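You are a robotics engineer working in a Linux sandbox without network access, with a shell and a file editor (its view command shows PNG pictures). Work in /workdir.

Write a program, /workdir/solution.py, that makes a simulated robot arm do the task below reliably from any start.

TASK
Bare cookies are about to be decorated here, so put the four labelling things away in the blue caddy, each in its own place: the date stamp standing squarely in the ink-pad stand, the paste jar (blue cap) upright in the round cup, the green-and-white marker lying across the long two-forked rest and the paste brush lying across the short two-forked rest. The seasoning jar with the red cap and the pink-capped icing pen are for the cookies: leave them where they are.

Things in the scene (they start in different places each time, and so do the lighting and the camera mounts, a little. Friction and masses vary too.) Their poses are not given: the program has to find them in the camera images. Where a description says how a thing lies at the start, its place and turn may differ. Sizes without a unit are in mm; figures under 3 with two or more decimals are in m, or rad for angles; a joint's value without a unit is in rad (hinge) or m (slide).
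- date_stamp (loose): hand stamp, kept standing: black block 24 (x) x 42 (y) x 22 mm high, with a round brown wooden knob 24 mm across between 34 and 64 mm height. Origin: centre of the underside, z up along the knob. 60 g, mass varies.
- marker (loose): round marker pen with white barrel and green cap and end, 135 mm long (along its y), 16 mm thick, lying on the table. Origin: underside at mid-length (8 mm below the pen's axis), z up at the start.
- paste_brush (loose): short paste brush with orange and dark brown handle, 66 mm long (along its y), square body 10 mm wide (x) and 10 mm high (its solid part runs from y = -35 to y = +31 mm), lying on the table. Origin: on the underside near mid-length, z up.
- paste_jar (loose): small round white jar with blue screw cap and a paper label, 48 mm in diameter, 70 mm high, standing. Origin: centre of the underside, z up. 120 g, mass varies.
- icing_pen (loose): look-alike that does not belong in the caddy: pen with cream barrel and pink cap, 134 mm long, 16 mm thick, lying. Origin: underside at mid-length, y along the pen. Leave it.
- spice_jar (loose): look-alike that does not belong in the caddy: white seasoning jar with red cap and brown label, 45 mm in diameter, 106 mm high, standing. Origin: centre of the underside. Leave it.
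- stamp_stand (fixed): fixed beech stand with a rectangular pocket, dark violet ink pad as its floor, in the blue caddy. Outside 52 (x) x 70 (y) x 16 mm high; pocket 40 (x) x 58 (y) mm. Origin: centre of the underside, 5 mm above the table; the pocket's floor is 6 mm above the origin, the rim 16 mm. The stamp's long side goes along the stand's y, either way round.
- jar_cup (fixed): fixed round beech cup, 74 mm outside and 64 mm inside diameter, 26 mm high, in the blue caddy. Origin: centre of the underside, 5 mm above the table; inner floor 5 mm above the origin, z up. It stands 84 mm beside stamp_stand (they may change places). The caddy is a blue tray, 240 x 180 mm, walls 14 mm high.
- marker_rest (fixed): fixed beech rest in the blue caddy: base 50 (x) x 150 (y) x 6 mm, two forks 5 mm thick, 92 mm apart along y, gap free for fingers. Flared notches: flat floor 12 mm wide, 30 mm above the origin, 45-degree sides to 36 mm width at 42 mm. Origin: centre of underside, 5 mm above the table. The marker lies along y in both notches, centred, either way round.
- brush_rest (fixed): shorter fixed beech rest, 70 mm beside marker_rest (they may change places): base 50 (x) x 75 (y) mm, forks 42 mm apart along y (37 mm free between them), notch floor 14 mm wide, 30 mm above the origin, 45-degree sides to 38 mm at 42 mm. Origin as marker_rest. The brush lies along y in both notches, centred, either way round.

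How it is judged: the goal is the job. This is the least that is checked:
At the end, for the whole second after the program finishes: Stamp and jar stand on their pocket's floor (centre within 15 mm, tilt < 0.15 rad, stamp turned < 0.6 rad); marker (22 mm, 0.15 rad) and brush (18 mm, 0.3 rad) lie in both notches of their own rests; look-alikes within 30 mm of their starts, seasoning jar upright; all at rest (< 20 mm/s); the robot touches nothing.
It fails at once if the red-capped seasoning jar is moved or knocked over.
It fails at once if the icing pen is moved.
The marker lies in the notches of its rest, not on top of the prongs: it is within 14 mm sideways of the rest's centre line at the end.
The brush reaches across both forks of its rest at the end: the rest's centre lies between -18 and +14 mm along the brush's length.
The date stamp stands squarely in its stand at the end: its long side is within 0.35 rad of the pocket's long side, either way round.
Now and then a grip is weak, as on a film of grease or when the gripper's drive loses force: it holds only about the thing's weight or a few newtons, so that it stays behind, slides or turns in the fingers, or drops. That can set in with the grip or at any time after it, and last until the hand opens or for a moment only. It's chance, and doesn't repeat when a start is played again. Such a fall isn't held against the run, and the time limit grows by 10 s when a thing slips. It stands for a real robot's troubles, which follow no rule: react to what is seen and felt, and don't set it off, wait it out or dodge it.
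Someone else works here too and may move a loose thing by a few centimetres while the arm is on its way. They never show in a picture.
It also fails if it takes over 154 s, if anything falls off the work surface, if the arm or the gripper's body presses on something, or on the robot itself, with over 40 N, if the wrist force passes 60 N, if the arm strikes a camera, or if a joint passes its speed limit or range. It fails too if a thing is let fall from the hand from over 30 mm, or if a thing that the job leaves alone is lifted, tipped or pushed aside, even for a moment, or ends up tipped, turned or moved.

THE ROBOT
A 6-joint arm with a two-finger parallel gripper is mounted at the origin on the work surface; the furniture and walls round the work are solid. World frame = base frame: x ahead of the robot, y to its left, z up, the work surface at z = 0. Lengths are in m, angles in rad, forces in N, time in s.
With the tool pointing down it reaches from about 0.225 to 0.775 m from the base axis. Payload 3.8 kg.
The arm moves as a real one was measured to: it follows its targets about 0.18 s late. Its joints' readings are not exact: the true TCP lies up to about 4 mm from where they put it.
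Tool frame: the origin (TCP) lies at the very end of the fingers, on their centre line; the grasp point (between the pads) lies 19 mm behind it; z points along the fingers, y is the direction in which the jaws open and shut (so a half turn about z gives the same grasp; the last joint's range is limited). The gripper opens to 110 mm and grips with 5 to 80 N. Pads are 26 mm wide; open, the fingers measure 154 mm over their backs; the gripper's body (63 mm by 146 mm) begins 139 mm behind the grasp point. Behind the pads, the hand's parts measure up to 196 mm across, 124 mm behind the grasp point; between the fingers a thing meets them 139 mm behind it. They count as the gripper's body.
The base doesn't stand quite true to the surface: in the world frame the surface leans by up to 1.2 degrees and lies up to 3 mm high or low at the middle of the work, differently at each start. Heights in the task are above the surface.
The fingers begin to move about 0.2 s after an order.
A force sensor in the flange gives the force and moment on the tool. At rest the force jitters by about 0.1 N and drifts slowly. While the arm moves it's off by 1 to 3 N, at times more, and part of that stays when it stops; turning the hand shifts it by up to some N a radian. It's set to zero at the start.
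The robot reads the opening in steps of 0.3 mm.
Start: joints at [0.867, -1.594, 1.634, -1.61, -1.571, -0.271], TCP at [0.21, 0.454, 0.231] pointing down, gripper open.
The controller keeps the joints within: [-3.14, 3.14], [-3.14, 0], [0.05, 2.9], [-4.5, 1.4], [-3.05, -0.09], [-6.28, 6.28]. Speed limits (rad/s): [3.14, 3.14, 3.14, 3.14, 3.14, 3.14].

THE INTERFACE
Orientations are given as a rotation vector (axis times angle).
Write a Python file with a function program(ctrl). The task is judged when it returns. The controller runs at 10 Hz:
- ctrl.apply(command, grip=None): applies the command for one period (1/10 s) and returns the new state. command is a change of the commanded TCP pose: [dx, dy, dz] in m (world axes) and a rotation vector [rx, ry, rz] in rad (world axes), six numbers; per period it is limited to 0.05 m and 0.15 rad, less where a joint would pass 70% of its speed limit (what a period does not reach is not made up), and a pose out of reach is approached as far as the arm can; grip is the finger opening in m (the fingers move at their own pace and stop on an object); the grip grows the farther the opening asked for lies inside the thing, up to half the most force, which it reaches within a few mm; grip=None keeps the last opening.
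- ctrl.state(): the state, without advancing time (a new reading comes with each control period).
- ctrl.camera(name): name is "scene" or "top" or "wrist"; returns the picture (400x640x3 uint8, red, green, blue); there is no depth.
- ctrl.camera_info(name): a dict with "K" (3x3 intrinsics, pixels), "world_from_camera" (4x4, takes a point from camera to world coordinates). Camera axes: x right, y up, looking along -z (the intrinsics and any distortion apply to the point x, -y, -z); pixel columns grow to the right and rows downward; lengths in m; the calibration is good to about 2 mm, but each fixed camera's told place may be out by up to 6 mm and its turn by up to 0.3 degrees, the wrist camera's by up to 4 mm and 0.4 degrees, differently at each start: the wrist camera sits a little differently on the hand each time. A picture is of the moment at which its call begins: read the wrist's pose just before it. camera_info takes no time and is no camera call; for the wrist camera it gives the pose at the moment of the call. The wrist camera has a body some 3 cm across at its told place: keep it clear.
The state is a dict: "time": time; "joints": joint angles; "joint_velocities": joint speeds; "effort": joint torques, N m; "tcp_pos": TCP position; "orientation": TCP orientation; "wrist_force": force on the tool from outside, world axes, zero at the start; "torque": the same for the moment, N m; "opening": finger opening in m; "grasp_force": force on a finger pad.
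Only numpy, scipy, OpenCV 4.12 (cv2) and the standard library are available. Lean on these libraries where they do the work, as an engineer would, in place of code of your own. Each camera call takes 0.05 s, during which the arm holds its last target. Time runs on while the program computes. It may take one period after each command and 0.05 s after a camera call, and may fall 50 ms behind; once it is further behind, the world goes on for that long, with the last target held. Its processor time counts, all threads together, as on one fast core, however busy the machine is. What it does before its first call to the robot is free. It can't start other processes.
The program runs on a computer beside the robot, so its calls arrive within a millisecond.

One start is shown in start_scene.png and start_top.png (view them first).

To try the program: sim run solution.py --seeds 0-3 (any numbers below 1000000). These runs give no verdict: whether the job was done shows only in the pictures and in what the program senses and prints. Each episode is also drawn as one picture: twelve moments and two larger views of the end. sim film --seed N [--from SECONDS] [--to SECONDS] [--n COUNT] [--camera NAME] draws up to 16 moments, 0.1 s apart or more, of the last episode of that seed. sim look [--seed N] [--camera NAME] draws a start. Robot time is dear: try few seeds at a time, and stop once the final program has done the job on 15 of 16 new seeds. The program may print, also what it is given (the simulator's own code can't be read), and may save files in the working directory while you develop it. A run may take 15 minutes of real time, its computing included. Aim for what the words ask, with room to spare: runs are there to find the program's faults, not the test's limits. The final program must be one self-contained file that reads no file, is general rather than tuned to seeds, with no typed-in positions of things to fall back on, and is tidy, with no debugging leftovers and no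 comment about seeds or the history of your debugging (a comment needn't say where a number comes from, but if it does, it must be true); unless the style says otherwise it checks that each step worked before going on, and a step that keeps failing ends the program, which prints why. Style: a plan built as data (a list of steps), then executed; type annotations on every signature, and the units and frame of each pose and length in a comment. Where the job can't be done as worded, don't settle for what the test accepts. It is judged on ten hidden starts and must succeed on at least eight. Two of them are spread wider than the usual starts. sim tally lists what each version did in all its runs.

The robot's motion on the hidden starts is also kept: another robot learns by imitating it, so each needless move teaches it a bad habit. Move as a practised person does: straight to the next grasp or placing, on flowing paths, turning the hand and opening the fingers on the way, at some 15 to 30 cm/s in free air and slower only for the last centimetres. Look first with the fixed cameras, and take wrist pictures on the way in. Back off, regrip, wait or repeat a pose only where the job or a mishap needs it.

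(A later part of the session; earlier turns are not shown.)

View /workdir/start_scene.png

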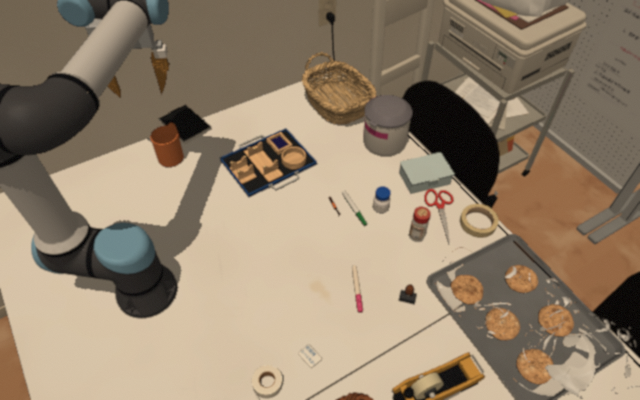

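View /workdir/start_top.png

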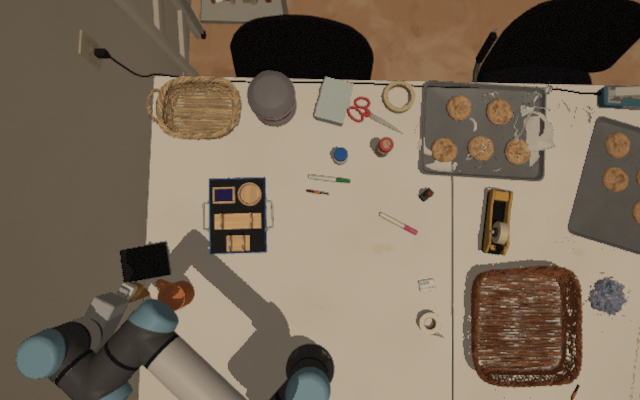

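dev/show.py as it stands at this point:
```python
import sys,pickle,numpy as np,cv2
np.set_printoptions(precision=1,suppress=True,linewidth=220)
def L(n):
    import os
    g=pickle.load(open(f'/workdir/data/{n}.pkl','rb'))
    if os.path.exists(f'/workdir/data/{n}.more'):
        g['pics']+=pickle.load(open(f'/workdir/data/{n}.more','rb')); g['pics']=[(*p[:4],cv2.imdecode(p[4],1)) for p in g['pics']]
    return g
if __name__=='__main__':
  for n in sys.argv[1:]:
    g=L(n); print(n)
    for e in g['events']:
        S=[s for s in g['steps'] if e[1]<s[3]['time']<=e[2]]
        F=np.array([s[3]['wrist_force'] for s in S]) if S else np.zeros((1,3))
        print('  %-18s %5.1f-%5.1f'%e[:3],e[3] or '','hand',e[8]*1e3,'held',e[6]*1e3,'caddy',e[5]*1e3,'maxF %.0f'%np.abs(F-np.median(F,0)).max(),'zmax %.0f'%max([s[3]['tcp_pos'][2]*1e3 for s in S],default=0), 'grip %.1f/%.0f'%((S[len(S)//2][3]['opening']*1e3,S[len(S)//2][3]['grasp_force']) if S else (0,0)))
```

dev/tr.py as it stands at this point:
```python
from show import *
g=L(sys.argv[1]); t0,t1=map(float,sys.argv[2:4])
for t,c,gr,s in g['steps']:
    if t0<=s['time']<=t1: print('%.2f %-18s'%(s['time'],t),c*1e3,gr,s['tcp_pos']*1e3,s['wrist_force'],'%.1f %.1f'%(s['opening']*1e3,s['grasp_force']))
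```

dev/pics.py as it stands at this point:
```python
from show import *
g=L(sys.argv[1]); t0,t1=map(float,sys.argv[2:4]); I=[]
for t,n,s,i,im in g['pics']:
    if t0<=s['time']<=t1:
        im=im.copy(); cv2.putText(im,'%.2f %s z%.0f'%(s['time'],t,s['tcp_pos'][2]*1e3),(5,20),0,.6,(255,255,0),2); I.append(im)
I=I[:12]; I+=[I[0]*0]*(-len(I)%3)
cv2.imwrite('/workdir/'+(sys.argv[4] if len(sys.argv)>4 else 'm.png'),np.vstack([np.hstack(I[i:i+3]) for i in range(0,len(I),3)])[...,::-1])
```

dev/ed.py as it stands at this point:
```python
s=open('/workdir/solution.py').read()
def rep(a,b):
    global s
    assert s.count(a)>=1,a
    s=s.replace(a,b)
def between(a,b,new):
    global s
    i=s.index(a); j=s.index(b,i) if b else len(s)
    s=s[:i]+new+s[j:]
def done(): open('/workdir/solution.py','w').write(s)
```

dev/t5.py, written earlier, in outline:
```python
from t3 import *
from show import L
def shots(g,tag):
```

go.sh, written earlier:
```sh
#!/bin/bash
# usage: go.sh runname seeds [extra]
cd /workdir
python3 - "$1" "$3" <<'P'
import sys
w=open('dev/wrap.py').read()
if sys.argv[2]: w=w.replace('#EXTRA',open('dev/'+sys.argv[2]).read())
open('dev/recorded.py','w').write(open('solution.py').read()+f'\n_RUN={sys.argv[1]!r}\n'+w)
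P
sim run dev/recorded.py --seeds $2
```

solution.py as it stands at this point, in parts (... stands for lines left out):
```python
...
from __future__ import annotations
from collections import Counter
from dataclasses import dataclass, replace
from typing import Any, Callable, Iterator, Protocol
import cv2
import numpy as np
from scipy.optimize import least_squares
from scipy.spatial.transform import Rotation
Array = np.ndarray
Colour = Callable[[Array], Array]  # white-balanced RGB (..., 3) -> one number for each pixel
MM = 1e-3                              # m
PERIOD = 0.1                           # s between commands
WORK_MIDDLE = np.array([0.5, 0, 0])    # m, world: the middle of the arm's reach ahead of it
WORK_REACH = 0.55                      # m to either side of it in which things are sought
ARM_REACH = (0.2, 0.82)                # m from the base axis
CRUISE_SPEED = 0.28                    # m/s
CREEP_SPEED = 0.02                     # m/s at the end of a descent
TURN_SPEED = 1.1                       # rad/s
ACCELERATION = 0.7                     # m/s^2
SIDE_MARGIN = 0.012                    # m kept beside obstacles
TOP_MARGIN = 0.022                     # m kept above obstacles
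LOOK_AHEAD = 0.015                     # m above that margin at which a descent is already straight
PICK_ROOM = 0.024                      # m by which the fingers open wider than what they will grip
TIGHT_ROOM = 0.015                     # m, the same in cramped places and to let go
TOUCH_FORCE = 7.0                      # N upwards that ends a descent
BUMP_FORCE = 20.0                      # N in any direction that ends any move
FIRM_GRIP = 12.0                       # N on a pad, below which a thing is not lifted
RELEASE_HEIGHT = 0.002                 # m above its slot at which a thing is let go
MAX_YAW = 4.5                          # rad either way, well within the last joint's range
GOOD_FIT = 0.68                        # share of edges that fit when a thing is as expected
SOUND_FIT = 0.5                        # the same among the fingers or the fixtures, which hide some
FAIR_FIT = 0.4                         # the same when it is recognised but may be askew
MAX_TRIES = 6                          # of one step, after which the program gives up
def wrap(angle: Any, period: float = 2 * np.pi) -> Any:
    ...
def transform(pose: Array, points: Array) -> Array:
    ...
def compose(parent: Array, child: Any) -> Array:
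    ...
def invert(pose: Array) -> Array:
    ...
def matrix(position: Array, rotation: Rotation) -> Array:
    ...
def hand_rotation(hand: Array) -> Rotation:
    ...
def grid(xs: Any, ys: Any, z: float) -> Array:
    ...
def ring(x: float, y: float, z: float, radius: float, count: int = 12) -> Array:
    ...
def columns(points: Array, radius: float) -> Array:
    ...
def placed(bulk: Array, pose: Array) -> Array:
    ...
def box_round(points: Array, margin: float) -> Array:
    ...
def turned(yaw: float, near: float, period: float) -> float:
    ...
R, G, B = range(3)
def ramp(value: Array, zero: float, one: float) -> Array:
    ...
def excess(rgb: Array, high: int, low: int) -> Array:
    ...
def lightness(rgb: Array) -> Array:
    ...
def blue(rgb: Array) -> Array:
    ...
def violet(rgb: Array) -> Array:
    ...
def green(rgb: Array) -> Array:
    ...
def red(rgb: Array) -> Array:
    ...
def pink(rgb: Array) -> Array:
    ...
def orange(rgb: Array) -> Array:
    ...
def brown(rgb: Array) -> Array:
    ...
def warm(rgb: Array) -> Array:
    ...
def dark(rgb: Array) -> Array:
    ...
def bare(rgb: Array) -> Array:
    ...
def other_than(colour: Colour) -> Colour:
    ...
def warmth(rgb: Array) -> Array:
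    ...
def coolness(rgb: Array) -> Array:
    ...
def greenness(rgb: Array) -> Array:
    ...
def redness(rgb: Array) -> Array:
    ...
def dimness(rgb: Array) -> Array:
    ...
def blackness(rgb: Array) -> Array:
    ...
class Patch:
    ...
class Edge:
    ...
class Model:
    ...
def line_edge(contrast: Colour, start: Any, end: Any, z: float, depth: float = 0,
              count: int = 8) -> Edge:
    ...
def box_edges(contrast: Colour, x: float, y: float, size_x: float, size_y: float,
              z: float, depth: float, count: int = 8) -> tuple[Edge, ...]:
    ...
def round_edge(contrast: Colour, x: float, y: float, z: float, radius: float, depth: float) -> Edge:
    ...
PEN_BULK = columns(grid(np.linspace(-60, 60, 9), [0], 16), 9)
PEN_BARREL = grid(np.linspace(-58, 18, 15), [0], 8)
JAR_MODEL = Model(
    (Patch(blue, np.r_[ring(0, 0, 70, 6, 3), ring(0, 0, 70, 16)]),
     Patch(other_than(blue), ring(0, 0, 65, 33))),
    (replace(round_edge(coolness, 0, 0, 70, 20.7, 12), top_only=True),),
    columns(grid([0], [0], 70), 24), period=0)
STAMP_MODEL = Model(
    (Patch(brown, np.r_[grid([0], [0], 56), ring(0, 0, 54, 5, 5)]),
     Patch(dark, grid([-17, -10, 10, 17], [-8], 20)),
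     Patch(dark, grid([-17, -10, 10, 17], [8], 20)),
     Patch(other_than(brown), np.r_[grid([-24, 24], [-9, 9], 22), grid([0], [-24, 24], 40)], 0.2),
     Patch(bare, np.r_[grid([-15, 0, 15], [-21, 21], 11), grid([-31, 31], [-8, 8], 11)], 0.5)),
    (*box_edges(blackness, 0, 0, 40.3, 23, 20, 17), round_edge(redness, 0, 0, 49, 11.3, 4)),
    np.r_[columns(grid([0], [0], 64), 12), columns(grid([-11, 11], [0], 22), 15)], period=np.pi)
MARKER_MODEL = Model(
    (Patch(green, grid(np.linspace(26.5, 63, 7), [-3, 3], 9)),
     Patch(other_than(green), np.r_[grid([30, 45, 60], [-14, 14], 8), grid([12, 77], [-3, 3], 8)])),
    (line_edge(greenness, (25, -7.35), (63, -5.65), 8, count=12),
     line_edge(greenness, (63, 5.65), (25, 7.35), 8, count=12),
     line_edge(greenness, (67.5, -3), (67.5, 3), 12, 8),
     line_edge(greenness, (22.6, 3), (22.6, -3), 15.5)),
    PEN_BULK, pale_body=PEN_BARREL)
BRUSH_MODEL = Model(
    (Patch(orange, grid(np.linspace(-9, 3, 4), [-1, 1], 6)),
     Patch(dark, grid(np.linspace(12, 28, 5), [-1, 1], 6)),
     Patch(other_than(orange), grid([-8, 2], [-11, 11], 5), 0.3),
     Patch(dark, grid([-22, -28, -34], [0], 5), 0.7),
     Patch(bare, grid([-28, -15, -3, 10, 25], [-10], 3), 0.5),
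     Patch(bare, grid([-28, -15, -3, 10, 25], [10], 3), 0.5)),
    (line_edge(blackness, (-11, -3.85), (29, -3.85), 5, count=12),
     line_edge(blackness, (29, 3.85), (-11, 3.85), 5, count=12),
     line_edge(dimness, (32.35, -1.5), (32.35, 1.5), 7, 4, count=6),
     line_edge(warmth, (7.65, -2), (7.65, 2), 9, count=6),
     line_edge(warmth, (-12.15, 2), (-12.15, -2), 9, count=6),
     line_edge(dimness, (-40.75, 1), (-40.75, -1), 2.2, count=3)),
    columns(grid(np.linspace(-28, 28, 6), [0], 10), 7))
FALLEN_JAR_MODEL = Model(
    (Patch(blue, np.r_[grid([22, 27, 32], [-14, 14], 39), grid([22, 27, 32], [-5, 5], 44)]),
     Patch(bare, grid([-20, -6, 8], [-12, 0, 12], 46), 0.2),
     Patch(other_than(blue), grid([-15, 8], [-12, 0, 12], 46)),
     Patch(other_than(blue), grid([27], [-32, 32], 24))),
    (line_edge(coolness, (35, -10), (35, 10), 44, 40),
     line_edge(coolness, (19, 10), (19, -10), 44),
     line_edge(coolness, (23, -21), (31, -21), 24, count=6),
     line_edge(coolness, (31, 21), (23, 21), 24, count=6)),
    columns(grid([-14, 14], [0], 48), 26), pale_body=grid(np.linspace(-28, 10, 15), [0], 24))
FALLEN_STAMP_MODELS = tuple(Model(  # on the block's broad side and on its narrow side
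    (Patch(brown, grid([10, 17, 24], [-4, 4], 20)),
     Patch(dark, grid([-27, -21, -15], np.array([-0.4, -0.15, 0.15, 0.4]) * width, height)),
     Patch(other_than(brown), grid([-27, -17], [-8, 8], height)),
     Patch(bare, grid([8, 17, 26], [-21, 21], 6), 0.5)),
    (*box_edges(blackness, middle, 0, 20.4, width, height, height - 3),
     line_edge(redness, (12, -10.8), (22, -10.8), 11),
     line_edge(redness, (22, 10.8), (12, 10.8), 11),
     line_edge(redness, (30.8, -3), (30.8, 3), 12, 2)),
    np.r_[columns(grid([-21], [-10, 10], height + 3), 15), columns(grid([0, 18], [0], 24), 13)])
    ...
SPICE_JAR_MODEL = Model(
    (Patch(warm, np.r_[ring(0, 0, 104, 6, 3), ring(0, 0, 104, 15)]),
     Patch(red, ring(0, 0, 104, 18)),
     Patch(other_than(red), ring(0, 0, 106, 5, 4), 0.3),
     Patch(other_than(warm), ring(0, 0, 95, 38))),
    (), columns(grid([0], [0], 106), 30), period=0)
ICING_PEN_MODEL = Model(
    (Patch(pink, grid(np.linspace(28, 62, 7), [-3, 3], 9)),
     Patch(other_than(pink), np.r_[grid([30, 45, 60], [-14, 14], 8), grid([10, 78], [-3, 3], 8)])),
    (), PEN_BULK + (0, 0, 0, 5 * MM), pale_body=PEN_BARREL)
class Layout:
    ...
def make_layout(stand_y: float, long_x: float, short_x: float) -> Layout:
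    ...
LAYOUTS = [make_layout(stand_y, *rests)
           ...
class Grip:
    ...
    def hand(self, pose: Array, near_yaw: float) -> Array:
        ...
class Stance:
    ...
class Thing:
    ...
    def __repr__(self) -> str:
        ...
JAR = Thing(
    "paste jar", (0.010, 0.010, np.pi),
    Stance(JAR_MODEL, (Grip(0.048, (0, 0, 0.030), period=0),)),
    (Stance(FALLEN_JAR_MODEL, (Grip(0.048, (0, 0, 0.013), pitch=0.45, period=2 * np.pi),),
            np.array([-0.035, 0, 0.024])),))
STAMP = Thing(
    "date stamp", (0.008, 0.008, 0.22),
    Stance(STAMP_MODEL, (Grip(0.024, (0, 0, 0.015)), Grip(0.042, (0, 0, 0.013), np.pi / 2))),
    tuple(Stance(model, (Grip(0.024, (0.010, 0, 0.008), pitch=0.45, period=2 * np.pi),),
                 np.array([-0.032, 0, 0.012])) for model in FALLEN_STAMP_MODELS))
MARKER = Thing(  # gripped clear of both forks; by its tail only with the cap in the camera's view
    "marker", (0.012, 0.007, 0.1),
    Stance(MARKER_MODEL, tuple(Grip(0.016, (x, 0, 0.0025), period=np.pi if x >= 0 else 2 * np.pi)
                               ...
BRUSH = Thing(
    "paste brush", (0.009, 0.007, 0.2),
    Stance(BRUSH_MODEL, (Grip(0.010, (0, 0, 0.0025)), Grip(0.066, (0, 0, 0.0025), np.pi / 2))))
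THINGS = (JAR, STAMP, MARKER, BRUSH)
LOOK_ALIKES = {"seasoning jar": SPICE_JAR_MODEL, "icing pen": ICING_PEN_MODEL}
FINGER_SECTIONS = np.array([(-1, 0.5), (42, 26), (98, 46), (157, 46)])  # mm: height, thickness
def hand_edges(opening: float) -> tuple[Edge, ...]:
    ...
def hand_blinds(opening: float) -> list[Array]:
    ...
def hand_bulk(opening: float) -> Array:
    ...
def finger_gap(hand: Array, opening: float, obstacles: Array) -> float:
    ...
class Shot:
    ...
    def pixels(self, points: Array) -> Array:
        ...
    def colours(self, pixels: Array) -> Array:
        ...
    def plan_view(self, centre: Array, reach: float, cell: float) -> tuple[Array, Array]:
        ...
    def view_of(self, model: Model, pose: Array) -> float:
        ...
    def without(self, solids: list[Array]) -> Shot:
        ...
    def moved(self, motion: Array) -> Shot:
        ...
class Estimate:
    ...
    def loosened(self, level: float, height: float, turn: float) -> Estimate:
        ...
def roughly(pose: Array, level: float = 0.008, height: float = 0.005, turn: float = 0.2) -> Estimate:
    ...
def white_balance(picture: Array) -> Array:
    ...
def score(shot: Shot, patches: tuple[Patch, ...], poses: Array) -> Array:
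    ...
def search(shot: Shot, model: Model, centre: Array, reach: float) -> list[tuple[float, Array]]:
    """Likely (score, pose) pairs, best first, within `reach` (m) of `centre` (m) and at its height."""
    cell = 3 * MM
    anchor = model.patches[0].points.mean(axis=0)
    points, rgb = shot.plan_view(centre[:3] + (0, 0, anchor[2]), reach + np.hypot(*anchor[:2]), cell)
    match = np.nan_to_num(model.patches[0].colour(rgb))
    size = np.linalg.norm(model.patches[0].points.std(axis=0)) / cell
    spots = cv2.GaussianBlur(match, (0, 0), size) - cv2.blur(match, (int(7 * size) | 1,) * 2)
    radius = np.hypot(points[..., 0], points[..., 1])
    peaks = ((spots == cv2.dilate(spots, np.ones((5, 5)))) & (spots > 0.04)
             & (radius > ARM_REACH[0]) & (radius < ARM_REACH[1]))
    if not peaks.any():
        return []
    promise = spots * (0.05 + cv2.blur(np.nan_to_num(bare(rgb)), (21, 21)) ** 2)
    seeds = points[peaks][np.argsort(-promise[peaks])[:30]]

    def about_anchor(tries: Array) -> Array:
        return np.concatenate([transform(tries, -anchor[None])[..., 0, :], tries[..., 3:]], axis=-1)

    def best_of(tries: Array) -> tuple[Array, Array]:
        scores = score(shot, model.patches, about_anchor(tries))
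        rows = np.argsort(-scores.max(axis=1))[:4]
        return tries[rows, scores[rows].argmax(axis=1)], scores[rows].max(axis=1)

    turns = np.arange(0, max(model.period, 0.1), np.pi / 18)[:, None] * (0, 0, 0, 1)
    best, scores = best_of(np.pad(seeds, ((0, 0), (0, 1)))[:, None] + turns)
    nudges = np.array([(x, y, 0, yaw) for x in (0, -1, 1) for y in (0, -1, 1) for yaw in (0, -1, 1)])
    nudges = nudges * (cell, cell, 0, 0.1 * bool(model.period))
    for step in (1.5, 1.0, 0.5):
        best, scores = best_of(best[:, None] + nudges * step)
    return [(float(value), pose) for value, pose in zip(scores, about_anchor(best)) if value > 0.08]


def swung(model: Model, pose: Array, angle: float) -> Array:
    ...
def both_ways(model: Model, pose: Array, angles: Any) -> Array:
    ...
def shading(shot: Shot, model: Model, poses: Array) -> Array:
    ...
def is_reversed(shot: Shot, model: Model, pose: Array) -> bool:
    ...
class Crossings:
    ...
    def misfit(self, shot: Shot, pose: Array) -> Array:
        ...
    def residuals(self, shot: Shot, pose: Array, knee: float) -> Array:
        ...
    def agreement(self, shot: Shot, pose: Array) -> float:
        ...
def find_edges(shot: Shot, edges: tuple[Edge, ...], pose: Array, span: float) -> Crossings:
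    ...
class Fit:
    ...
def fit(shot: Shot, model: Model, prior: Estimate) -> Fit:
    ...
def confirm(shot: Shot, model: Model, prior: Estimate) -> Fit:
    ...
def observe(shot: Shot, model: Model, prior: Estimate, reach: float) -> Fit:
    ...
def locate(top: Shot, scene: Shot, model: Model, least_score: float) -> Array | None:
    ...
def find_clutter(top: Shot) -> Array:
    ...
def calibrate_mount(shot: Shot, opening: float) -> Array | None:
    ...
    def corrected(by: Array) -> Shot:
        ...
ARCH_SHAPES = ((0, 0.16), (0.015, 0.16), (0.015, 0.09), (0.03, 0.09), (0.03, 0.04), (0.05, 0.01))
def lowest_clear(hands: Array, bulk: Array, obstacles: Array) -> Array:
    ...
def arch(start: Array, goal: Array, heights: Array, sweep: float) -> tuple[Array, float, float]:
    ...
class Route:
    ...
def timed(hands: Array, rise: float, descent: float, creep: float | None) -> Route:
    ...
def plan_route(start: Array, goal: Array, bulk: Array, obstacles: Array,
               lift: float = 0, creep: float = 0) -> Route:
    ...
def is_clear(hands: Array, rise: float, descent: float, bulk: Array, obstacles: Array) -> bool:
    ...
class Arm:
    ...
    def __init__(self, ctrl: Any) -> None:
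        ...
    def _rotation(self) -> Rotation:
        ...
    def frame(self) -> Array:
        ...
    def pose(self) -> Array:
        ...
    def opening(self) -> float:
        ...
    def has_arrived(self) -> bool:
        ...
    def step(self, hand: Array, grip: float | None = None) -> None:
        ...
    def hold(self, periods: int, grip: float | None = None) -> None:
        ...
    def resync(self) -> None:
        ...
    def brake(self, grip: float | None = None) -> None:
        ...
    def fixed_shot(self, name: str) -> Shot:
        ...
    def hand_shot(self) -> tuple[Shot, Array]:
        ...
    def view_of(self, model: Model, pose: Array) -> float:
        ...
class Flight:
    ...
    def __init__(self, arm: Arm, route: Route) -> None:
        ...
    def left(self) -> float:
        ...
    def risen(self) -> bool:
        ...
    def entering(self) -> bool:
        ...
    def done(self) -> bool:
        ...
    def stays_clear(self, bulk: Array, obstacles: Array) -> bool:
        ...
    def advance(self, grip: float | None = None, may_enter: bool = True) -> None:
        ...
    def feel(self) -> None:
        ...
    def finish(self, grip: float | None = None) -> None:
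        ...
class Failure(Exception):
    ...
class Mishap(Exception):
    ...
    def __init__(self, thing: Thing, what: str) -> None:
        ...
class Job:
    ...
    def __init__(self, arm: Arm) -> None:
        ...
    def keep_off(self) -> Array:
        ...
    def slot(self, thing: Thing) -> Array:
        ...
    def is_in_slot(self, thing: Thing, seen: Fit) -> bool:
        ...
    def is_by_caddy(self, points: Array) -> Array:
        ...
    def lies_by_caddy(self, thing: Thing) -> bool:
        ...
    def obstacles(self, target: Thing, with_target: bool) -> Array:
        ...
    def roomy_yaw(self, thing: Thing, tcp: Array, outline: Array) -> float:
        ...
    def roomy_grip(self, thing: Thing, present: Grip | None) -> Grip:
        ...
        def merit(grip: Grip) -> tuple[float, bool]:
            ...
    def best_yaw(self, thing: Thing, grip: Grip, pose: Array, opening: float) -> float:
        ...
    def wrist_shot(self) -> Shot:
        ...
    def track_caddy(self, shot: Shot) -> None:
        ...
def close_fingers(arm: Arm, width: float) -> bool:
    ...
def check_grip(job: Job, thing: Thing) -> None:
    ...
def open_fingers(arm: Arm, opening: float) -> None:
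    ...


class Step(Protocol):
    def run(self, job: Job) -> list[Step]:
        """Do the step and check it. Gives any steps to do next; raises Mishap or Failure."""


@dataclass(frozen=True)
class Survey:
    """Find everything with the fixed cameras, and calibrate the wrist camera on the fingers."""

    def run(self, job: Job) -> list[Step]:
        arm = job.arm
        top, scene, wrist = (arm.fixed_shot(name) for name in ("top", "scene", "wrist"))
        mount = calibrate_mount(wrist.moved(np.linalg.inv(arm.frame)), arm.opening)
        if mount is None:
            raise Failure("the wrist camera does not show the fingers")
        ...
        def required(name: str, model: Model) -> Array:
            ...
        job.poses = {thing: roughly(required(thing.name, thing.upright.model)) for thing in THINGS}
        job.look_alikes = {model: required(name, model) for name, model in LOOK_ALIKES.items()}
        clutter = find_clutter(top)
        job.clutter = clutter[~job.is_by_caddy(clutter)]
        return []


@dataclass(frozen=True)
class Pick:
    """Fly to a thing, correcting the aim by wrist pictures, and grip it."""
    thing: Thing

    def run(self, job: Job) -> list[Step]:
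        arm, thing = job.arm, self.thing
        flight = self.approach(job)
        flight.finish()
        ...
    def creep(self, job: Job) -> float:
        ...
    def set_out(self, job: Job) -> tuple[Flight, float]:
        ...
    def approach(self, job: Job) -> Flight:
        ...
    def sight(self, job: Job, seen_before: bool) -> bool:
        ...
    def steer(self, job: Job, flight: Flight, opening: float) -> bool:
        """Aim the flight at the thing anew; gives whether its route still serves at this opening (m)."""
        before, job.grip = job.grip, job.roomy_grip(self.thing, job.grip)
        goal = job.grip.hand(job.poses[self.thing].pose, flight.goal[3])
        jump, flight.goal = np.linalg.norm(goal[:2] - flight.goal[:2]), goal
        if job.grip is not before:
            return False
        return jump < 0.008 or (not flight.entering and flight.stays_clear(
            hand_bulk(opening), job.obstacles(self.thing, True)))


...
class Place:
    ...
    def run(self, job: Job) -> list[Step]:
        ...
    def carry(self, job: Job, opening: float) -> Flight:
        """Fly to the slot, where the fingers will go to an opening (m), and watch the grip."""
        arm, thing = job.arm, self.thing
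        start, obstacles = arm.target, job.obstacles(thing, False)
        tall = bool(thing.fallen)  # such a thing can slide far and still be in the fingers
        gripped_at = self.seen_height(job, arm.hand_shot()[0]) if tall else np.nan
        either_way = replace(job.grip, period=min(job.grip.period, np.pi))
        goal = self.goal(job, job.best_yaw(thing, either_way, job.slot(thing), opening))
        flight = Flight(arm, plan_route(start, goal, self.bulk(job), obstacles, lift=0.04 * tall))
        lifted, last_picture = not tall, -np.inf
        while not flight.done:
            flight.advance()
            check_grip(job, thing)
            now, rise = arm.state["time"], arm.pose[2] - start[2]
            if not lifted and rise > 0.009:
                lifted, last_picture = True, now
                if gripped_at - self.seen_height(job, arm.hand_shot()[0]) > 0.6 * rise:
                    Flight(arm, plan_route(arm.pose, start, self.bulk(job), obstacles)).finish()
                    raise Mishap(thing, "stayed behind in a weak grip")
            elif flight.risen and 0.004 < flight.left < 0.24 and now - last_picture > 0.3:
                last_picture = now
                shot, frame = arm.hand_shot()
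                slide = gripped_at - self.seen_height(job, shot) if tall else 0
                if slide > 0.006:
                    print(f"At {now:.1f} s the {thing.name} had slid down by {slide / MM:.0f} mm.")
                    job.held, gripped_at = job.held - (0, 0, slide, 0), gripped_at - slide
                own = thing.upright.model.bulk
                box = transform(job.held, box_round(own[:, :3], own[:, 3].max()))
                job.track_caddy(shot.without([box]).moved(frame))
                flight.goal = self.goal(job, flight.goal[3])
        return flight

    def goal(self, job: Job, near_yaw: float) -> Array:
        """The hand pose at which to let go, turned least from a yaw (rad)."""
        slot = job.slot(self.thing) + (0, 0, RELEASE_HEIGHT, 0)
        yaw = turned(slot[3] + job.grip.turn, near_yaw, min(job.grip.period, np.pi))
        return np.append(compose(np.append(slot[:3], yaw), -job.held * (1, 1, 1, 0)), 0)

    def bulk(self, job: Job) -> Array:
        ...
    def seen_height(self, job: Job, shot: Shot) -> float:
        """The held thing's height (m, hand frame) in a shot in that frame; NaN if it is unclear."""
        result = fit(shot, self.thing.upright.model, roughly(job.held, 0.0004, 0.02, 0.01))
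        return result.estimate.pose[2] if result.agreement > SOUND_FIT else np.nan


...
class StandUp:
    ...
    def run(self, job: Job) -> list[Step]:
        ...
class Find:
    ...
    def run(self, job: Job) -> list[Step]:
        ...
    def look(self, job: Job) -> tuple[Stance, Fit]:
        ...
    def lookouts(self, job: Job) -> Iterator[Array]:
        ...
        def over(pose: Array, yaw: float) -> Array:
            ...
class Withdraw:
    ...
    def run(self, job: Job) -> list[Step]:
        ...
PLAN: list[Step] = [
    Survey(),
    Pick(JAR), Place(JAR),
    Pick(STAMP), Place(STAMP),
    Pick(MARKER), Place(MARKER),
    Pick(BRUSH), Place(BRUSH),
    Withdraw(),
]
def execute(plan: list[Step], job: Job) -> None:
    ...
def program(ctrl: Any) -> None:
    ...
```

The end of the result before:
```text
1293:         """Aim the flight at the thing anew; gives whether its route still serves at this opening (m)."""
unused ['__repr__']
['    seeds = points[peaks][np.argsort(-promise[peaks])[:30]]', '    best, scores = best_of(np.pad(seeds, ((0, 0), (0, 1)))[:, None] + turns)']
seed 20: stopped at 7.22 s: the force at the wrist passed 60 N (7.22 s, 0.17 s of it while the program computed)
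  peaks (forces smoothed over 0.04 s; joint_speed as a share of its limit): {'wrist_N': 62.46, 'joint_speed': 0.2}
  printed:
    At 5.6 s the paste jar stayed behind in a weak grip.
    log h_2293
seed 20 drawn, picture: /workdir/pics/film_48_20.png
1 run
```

```bash
cd /workdir/dev && python3 show.py h_2293; python3 tr.py h_2293 3.5 8; python3 pics.py h_2293 3.4 8
```

View /workdir/m.png

```text
h_2293
  Survey               0.0-  0.0  hand [ 209.7  453.9  231.1 1138.    -0. ] held [0. 0. 0. 0.] caddy [465.8 234.8   0.8  17.1] maxF 0 zmax 0 grip 0.0/0
  Pick paste jar       0.0-  4.7  hand [ 645.   -74.2   32.8 1138.     0. ] held [  0.1   0.  -30.    0. ] caddy [465.8 234.8   0.8  17.1] maxF 2 zmax 231 grip 71.9/0
  Place paste jar      4.7-  5.6 the paste jar stayed behind in a weak grip hand [ 645.   -74.2   34.6 1138.     0. ] held [  0.1   0.  -30.    0. ] caddy [465.8 234.8   0.8  17.1] maxF 3 zmax 58 grip 41.7/5
  Find paste jar       5.6-  5.9  hand [ 645.   -74.2   32.8 1138.     0. ] held [  0.1   0.  -30.    0. ] caddy [465.8 234.8   0.8  17.1] maxF 1 zmax 33 grip 45.0/5
  Pick paste jar       5.9-  6.6  hand [ 645.   -73.9   33.1 1138.    -0. ] held [ -0.   0. -30.   0.] caddy [465.8 234.8   0.8  17.1] maxF 1 zmax 33 grip 71.9/0
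  Place paste jar      6.6-  7.1  hand [ 645.7  -74.1   58.8 1138.    -0.2] held [ -0.   0. -30.   0.] caddy [465.8 234.8   0.8  17.1] maxF 5 zmax 59 grip 53.1/0
3.52 Pick paste jar     [  0.3   1.1 -10.6   0.    0.    0. ] 0.07200000000000001 [643.9 -77.   76.8] [-0.1 -0.4 -0.5] 71.9 0.0
3.62 Pick paste jar     [ 0.1  0.4 -7.9  0.   0.   0. ] 0.07200000000000001 [644.3 -76.5  66.4] [ 0.9 -0.1  0.2] 71.9 0.0
3.73 Pick paste jar     [ 0.   0.2 -5.9  0.   0.   0. ] 0.07200000000000001 [644.4 -75.9  57.4] [ 0.8 -0.   0.1] 71.9 0.0
3.88 Pick paste jar     [ 0.2  0.6 -4.   0.   0.   0. ] 0.07200000000000001 [644.5 -75.5  48.1] [-0.4  0.4  0.9] 71.9 0.0
3.98 Pick paste jar     [ 0.1  0.2 -3.3  0.   0.   0. ] 0.07200000000000001 [644.6 -75.1  44.1] [0.2 0.3 0.3] 71.9 0.0
4.08 Pick paste jar     [ 0.   0.1 -2.6  0.   0.   0. ] 0.07200000000000001 [644.7 -74.8  40.5] [ 0.2  0.3 -0.1] 71.9 0.0
4.22 Pick paste jar     [ 0.1  0.2 -1.6  0.   0.   0. ] None [644.8 -74.5  36.6] [0.4 0.2 0.2] 71.9 0.0
4.33 Pick paste jar     [ 0.   0.1 -1.1  0.   0.   0. ] None [644.9 -74.4  34.9] [0.4 0.2 0.4] 71.9 0.0
4.42 Pick paste jar     [0. 0. 0. 0. 0. 0.] 0.0 [644.9 -74.3  33.7] [0.1 0.2 0.6] 71.9 0.0
4.53 Pick paste jar     [0. 0. 0. 0. 0. 0.] 0.0 [645.  -74.2  33. ] [0.2 0.2 0.5] 71.9 0.0
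4.62 Pick paste jar     [0. 0. 0. 0. 0. 0.] 0.0 [645.  -74.2  32.8] [ 0.7 -0.2 -0.2] 46.0 2.3
4.72 Pick paste jar     [0. 0. 0. 0. 0. 0.] 0.0 [645.  -74.2  32.8] [-0.6 -0.   1.5] 43.7 40.0
4.88 Place paste jar    [0.  0.  4.6 0.  0.  0. ] None [644.9 -74.1  32.9] [ 0.1 -0.1 -0.3] 44.7 6.7
4.97 Place paste jar    [ 0.   0.  11.4  0.   0.   0. ] None [644.8 -74.1  35.6] [-0.   0.1 -1.2] 44.4 5.4
5.08 Place paste jar    [ 0.   0.  17.8  0.   0.   0. ] None [644.9 -74.2  43.2] [ 0.2  0.  -0.4] 41.7 5.4
5.22 Place paste jar    [ -0.1   0.  -26.6  -0.    0.   -0. ] None [645.6 -74.4  58.4] [-0.1 -0.3  3.7] 41.3 5.4
5.33 Place paste jar    [ 0.  -0.  -3.2  0.  -0.   0. ] None [645.5 -74.3  51. ] [ 0.6 -0.6  0.4] 41.7 5.4
5.42 Place paste jar    [ 0.  -0.  -2.6  0.  -0.   0. ] None [645.1 -74.2  42.2] [-0.1  0.3  1. ] 42.0 5.5
5.53 Place paste jar    [ 0.  -0.  -1.5  0.  -0.   0. ] None [645.2 -74.3  37.5] [ 0.5 -0.   1.9] 43.7 5.4
5.62 Place paste jar    [0. 0. 0. 0. 0. 0.] None [645.  -74.2  34.6] [0.3 0.3 0.7] 44.7 5.4
5.72 Find paste jar     [0. 0. 0. 0. 0. 0.] 0.063 [645.  -74.2  33.4] [0.2 0.1 0.7] 45.0 5.4
5.83 Find paste jar     [0. 0. 0. 0. 0. 0.] 0.063 [645.  -74.2  33. ] [-0.1  0.6  0.4] 45.0 5.4
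5.92 Find paste jar     [0. 0. 0. 0. 0. 0.] 0.063 [645.  -74.2  32.8] [ 0.  -0.4  0. ] 59.8 0.0
6.08 Pick paste jar     [-0.   0.3  0.3  0.   0.   0. ] 0.07200000000000001 [645.  -74.1  32.7] [-0.1  0.1  0.2] 62.8 0.0
6.22 Pick paste jar     [-0.   0.1  0.1  0.   0.   0. ] None [645.  -74.   32.9] [0.2 0.2 0.2] 68.2 0.0
6.33 Pick paste jar     [0. 0. 0. 0. 0. 0.] 0.0 [645.  -73.9  33. ] [0.  0.3 0.5] 71.6 0.0
6.42 Pick paste jar     [0. 0. 0. 0. 0. 0.] 0.0 [645.  -73.9  33.1] [0.3 0.2 0. ] 71.9 0.0
6.53 Pick paste jar     [0. 0. 0. 0. 0. 0.] 0.0 [645.  -73.9  33.1] [ 0.6 -0.  -0.1] 46.0 2.2
6.62 Pick paste jar     [0. 0. 0. 0. 0. 0.] 0.0 [645.  -73.9  33.1] [-0.1  0.3  0.8] 41.3 40.0
6.78 Place paste jar    [0.  0.  4.6 0.  0.  0. ] 0.055327999999999995 [644.9 -73.8  33.3] [-0.1  0.2 -1.2] 41.3 40.0
6.88 Place paste jar    [ 0.   0.  11.4  0.   0.   0. ] None [644.7 -73.8  35.8] [-0.5 -0.2 -2.3] 41.3 40.0
6.97 Place paste jar    [ 0.   0.  17.8  0.   0.   0. ] 0.0 [644.8 -73.8  43.4] [-0.6 -0.3 -0.7] 53.1 0.0
7.12 Place paste jar    [ -0.1   0.  -26.7  -0.1   0.   -0. ] None [645.7 -74.1  58.8] [0.  0.1 3.6] 46.0 0.0
```

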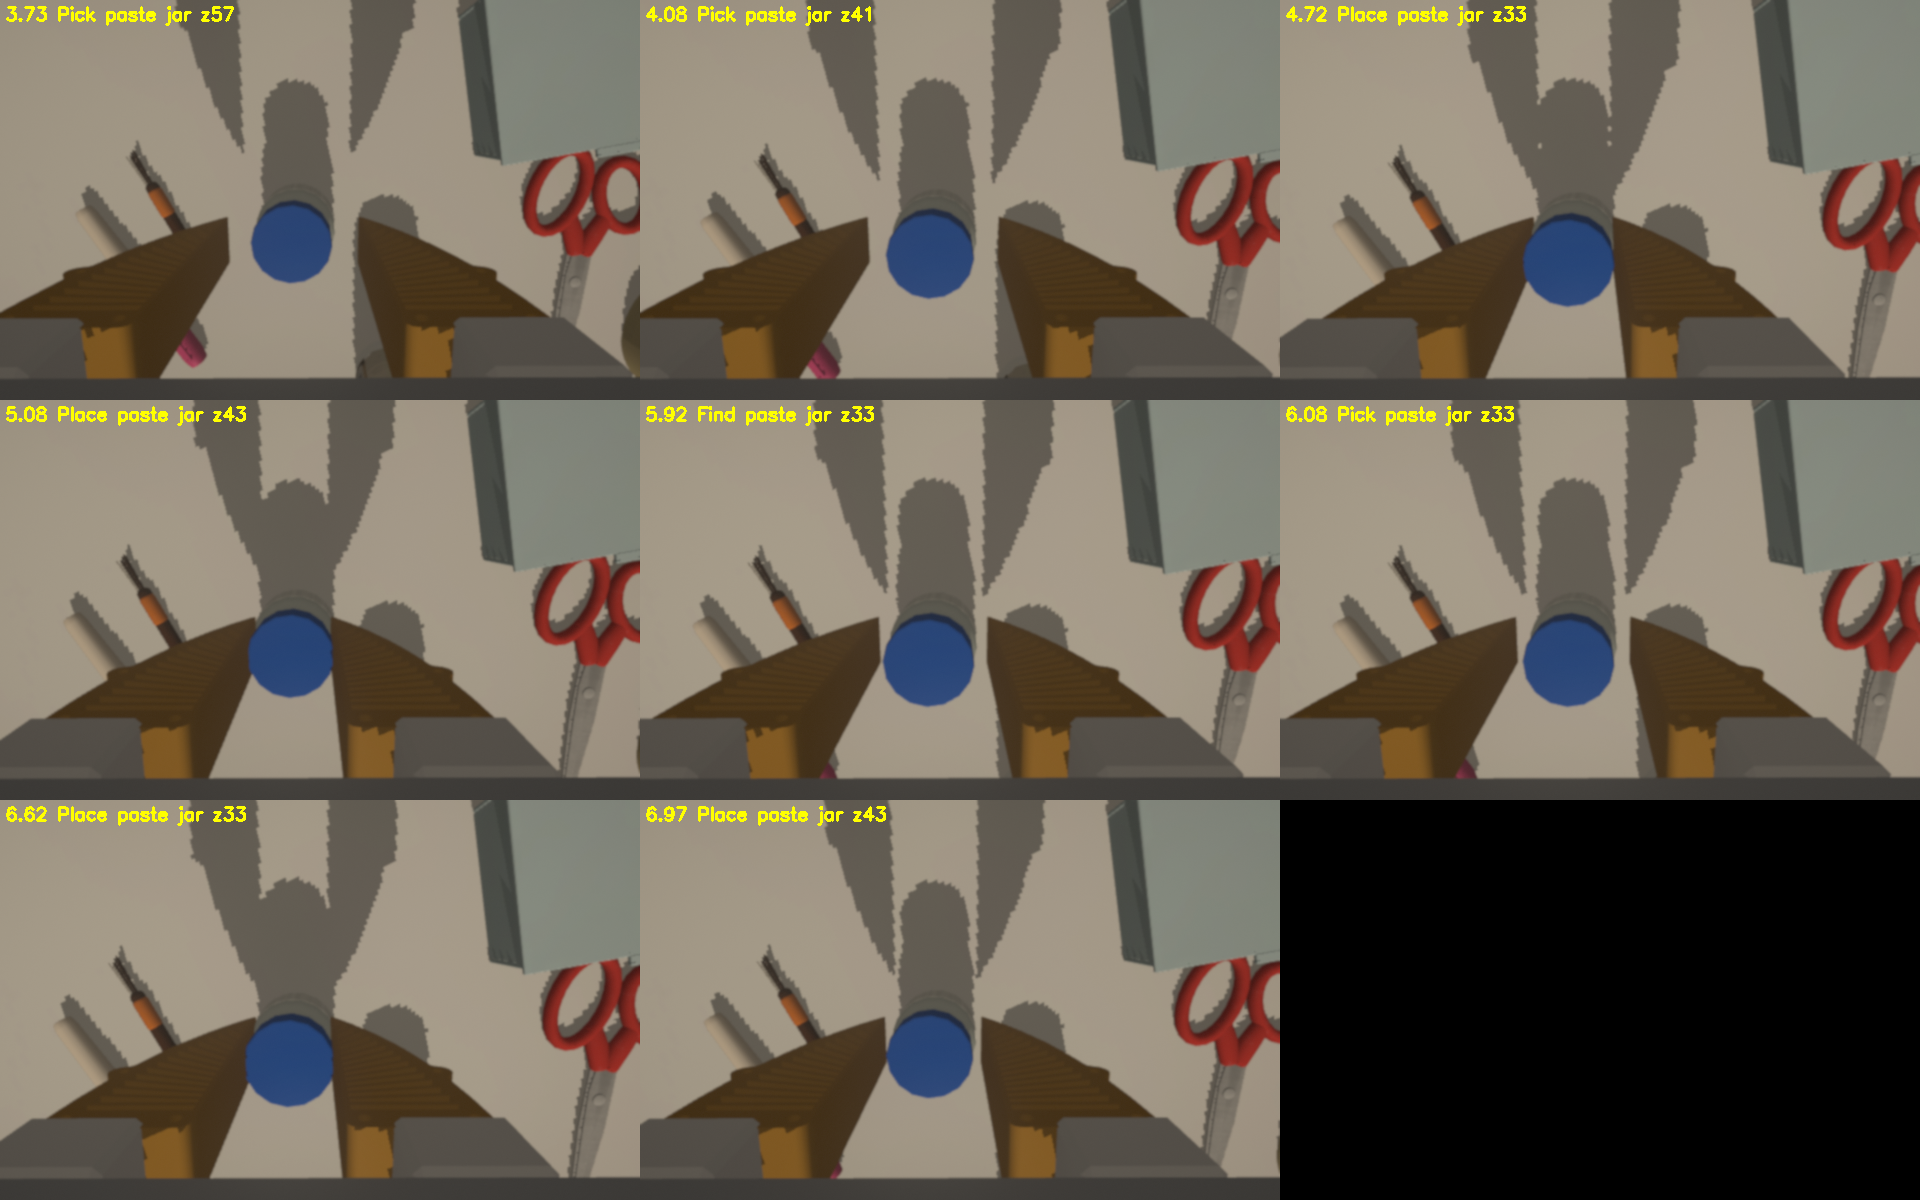

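```bash
cd /workdir/dev && python3 - <<'E'
from ed import *
rep('seeds = points','candidates = points'); rep('np.pad(seeds,','np.pad(candidates,')
rep('''"""Aim the flight at the thing anew; gives whether its route still serves at this opening (m)."""''','''"""Aim the flight anew; gives whether its route still serves at this opening (m)."""''')
rep('''                    Flight(arm, plan_route(arm.pose, start, self.bulk(job), obstacles)).finish()
''','''                    self.set_back(job, start, gripped_at)
''')
rep('''    def goal(self, job: Job, near_yaw''','''    def set_back(self, job: Job, start: Array, gripped_at: float) -> None:
        """Stop, and feel the way down by as much as the thing has come up with the hand.

        `start` is the hand pose at which it was gripped, at the height `gripped_at` (m, hand frame).
        """
        arm = job.arm
        arm.hold(2)
        slide = np.nan_to_num(gripped_at - self.seen_height(job, arm.hand_shot()[0]))
        descent = arm.target[2] - start[2] - max(slide, 0)
        if descent > 0.003:
            path = np.linspace(arm.target, arm.target - (0, 0, descent, 0, 0), 20)
            Flight(arm, timed(path, 0, descent + LOOK_AHEAD, descent)).finish()

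    def goal(self, job: Job, near_yaw''')
between('''        result = fit(shot, self.thing.upright.model, roughly(job.held, 0.0004''','''

@dataclass(frozen=True)
class StandUp''','''        for slide, least in ((0, SOUND_FIT), (0.018, GOOD_FIT), (0.036, GOOD_FIT)):
            prior = roughly(job.held - (0, 0, slide, 0), 0.0004, 0.02, 0.01)
            result = fit(shot, self.thing.upright.model, prior)
            if result.agreement > least:
                return result.estimate.pose[2]
        return np.nan
''')
done()
E
cat > t30.py <<'E'
from t5 import *
import glob,os
def hs(g,p):
    t,n,s,i,im=p; a=Arm(C(dict(state=s,wrist=im,wrist_info=i))); a.blank=Shot(np.zeros((400,640,3),np.float32),i["K"],g['events'][0][9]); return a.hand_shot()[0]
for th in (JAR,STAMP):
  A=[]
  for f in sorted(glob.glob('../data/[ceg]_*.pkl')):
    n=os.path.basename(f)[:-4]; g=L(n); e=[e for e in g['events'] if e[0]=='Place '+th.name][-1]; held=e[6]*(1,1,0,1)-(0,0,th.upright.grips[0].tcp[2],0); z0=None
    for p in [p for p in g['pics'] if p[0]==e[0] and p[2]['time']>=e[1]][:-1]:
        sh=hs(g,p); R_=[fit(sh,th.upright.model,roughly(held-(0,0,d,0),.0004,.02,.01)) for d in (0,.018,.036)]
        z0=R_[0].estimate.pose[2] if z0 is None else z0
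        A.append([(r.agreement,(z0-r.estimate.pose[2])*1e3) for r in R_])
  A=np.array(A); np.set_printoptions(precision=2)
  print(th,len(A),'agree',np.percentile(A[:,0,0],[0,5,50]),'slide',np.percentile(A[:,0,1],[0,5,50,95,100]))
  for k in (1,2): bad=np.abs(A[:,k,1])>5; print('  prior',k,'wrong',bad.sum(),'max agreement when wrong',A[bad,k,0].max(initial=0))
# real slides: pictures of a thing left standing while the hand is above its grip height
for n,th in (('h_2293',JAR),('e_1891',STAMP),('g_1364',STAMP)):
  g=L(n); e=[e for e in g['events'] if e[0]=='Pick '+th.name][0]; j=Job.__new__(Job); j.held=e[6]
  for p in [p for p in g['pics'] if p[0]==e[0] and p[2]['time']<e[2]][-3:]:
    print(n,'true %.1f'%((p[2]['tcp_pos'][2]-e[8][2])*1e3),'seen %.1f'%((e[6][2]-Place(th).seen_height(j,hs(g,p)))*1e3))
E
python3 t30.py
```

```text
paste jar 78 agree [0.92 0.99 1.  ] slide [-1.34 -1.25 -0.15  0.44  0.69]
  prior 1 wrong 0 max agreement when wrong 0.0
  prior 2 wrong 65 max agreement when wrong 0.5
date stamp 78 agree [0.24 0.51 0.67] slide [-6.22 -3.79  0.    1.87  5.51]
  prior 1 wrong 2 max agreement when wrong 0.5555555555555556
  prior 2 wrong 12 max agreement when wrong 0.6666666666666666
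h_2293 true 66.2 seen 72.3
h_2293 true 24.6 seen 27.5
h_2293 true 7.7 seen 8.6
e_1891 true 64.9 seen 68.8
e_1891 true 30.2 seen 30.2
e_1891 true 9.7 seen 9.2
g_1364 true 70.0 seen 70.0
g_1364 true 25.7 seen 25.7
g_1364 true 7.9 seen 7.7
```

```bash
cd /workdir/dev && python3 - <<'E'
from ed import *
rep('((0, SOUND_FIT), (0.018, GOOD_FIT), (0.036, GOOD_FIT)):','((0, SOUND_FIT), (0.018, 0.75), (0.036, 0.75)):  # m, agreement')
done()
E
sed -i "s/^_DROP=.*/_DROP={'Place paste jar':1,'Place date stamp':1,'Place marker':18,'Place paste brush':20}/" extra_drop.py; ./go.sh i 20 extra_drop.py
```

```text
seed 20: stopped at 24.12 s: the force at the wrist passed 60 N (24.12 s, 0.44 s of it while the program computed)
  peaks (forces smoothed over 0.04 s; joint_speed as a share of its limit): {'wrist_N': 63.76, 'joint_speed': 0.38}; upsets: ['date_stamp was moved 26 mm at 15.7 s']
  printed:
    At 5.8 s the paste jar stayed behind in a weak grip.
    At 15.3 s the date stamp is not where it was.
    log i_2293
seed 20 drawn, picture: /workdir/pics/film_49_20.png
1 run
```

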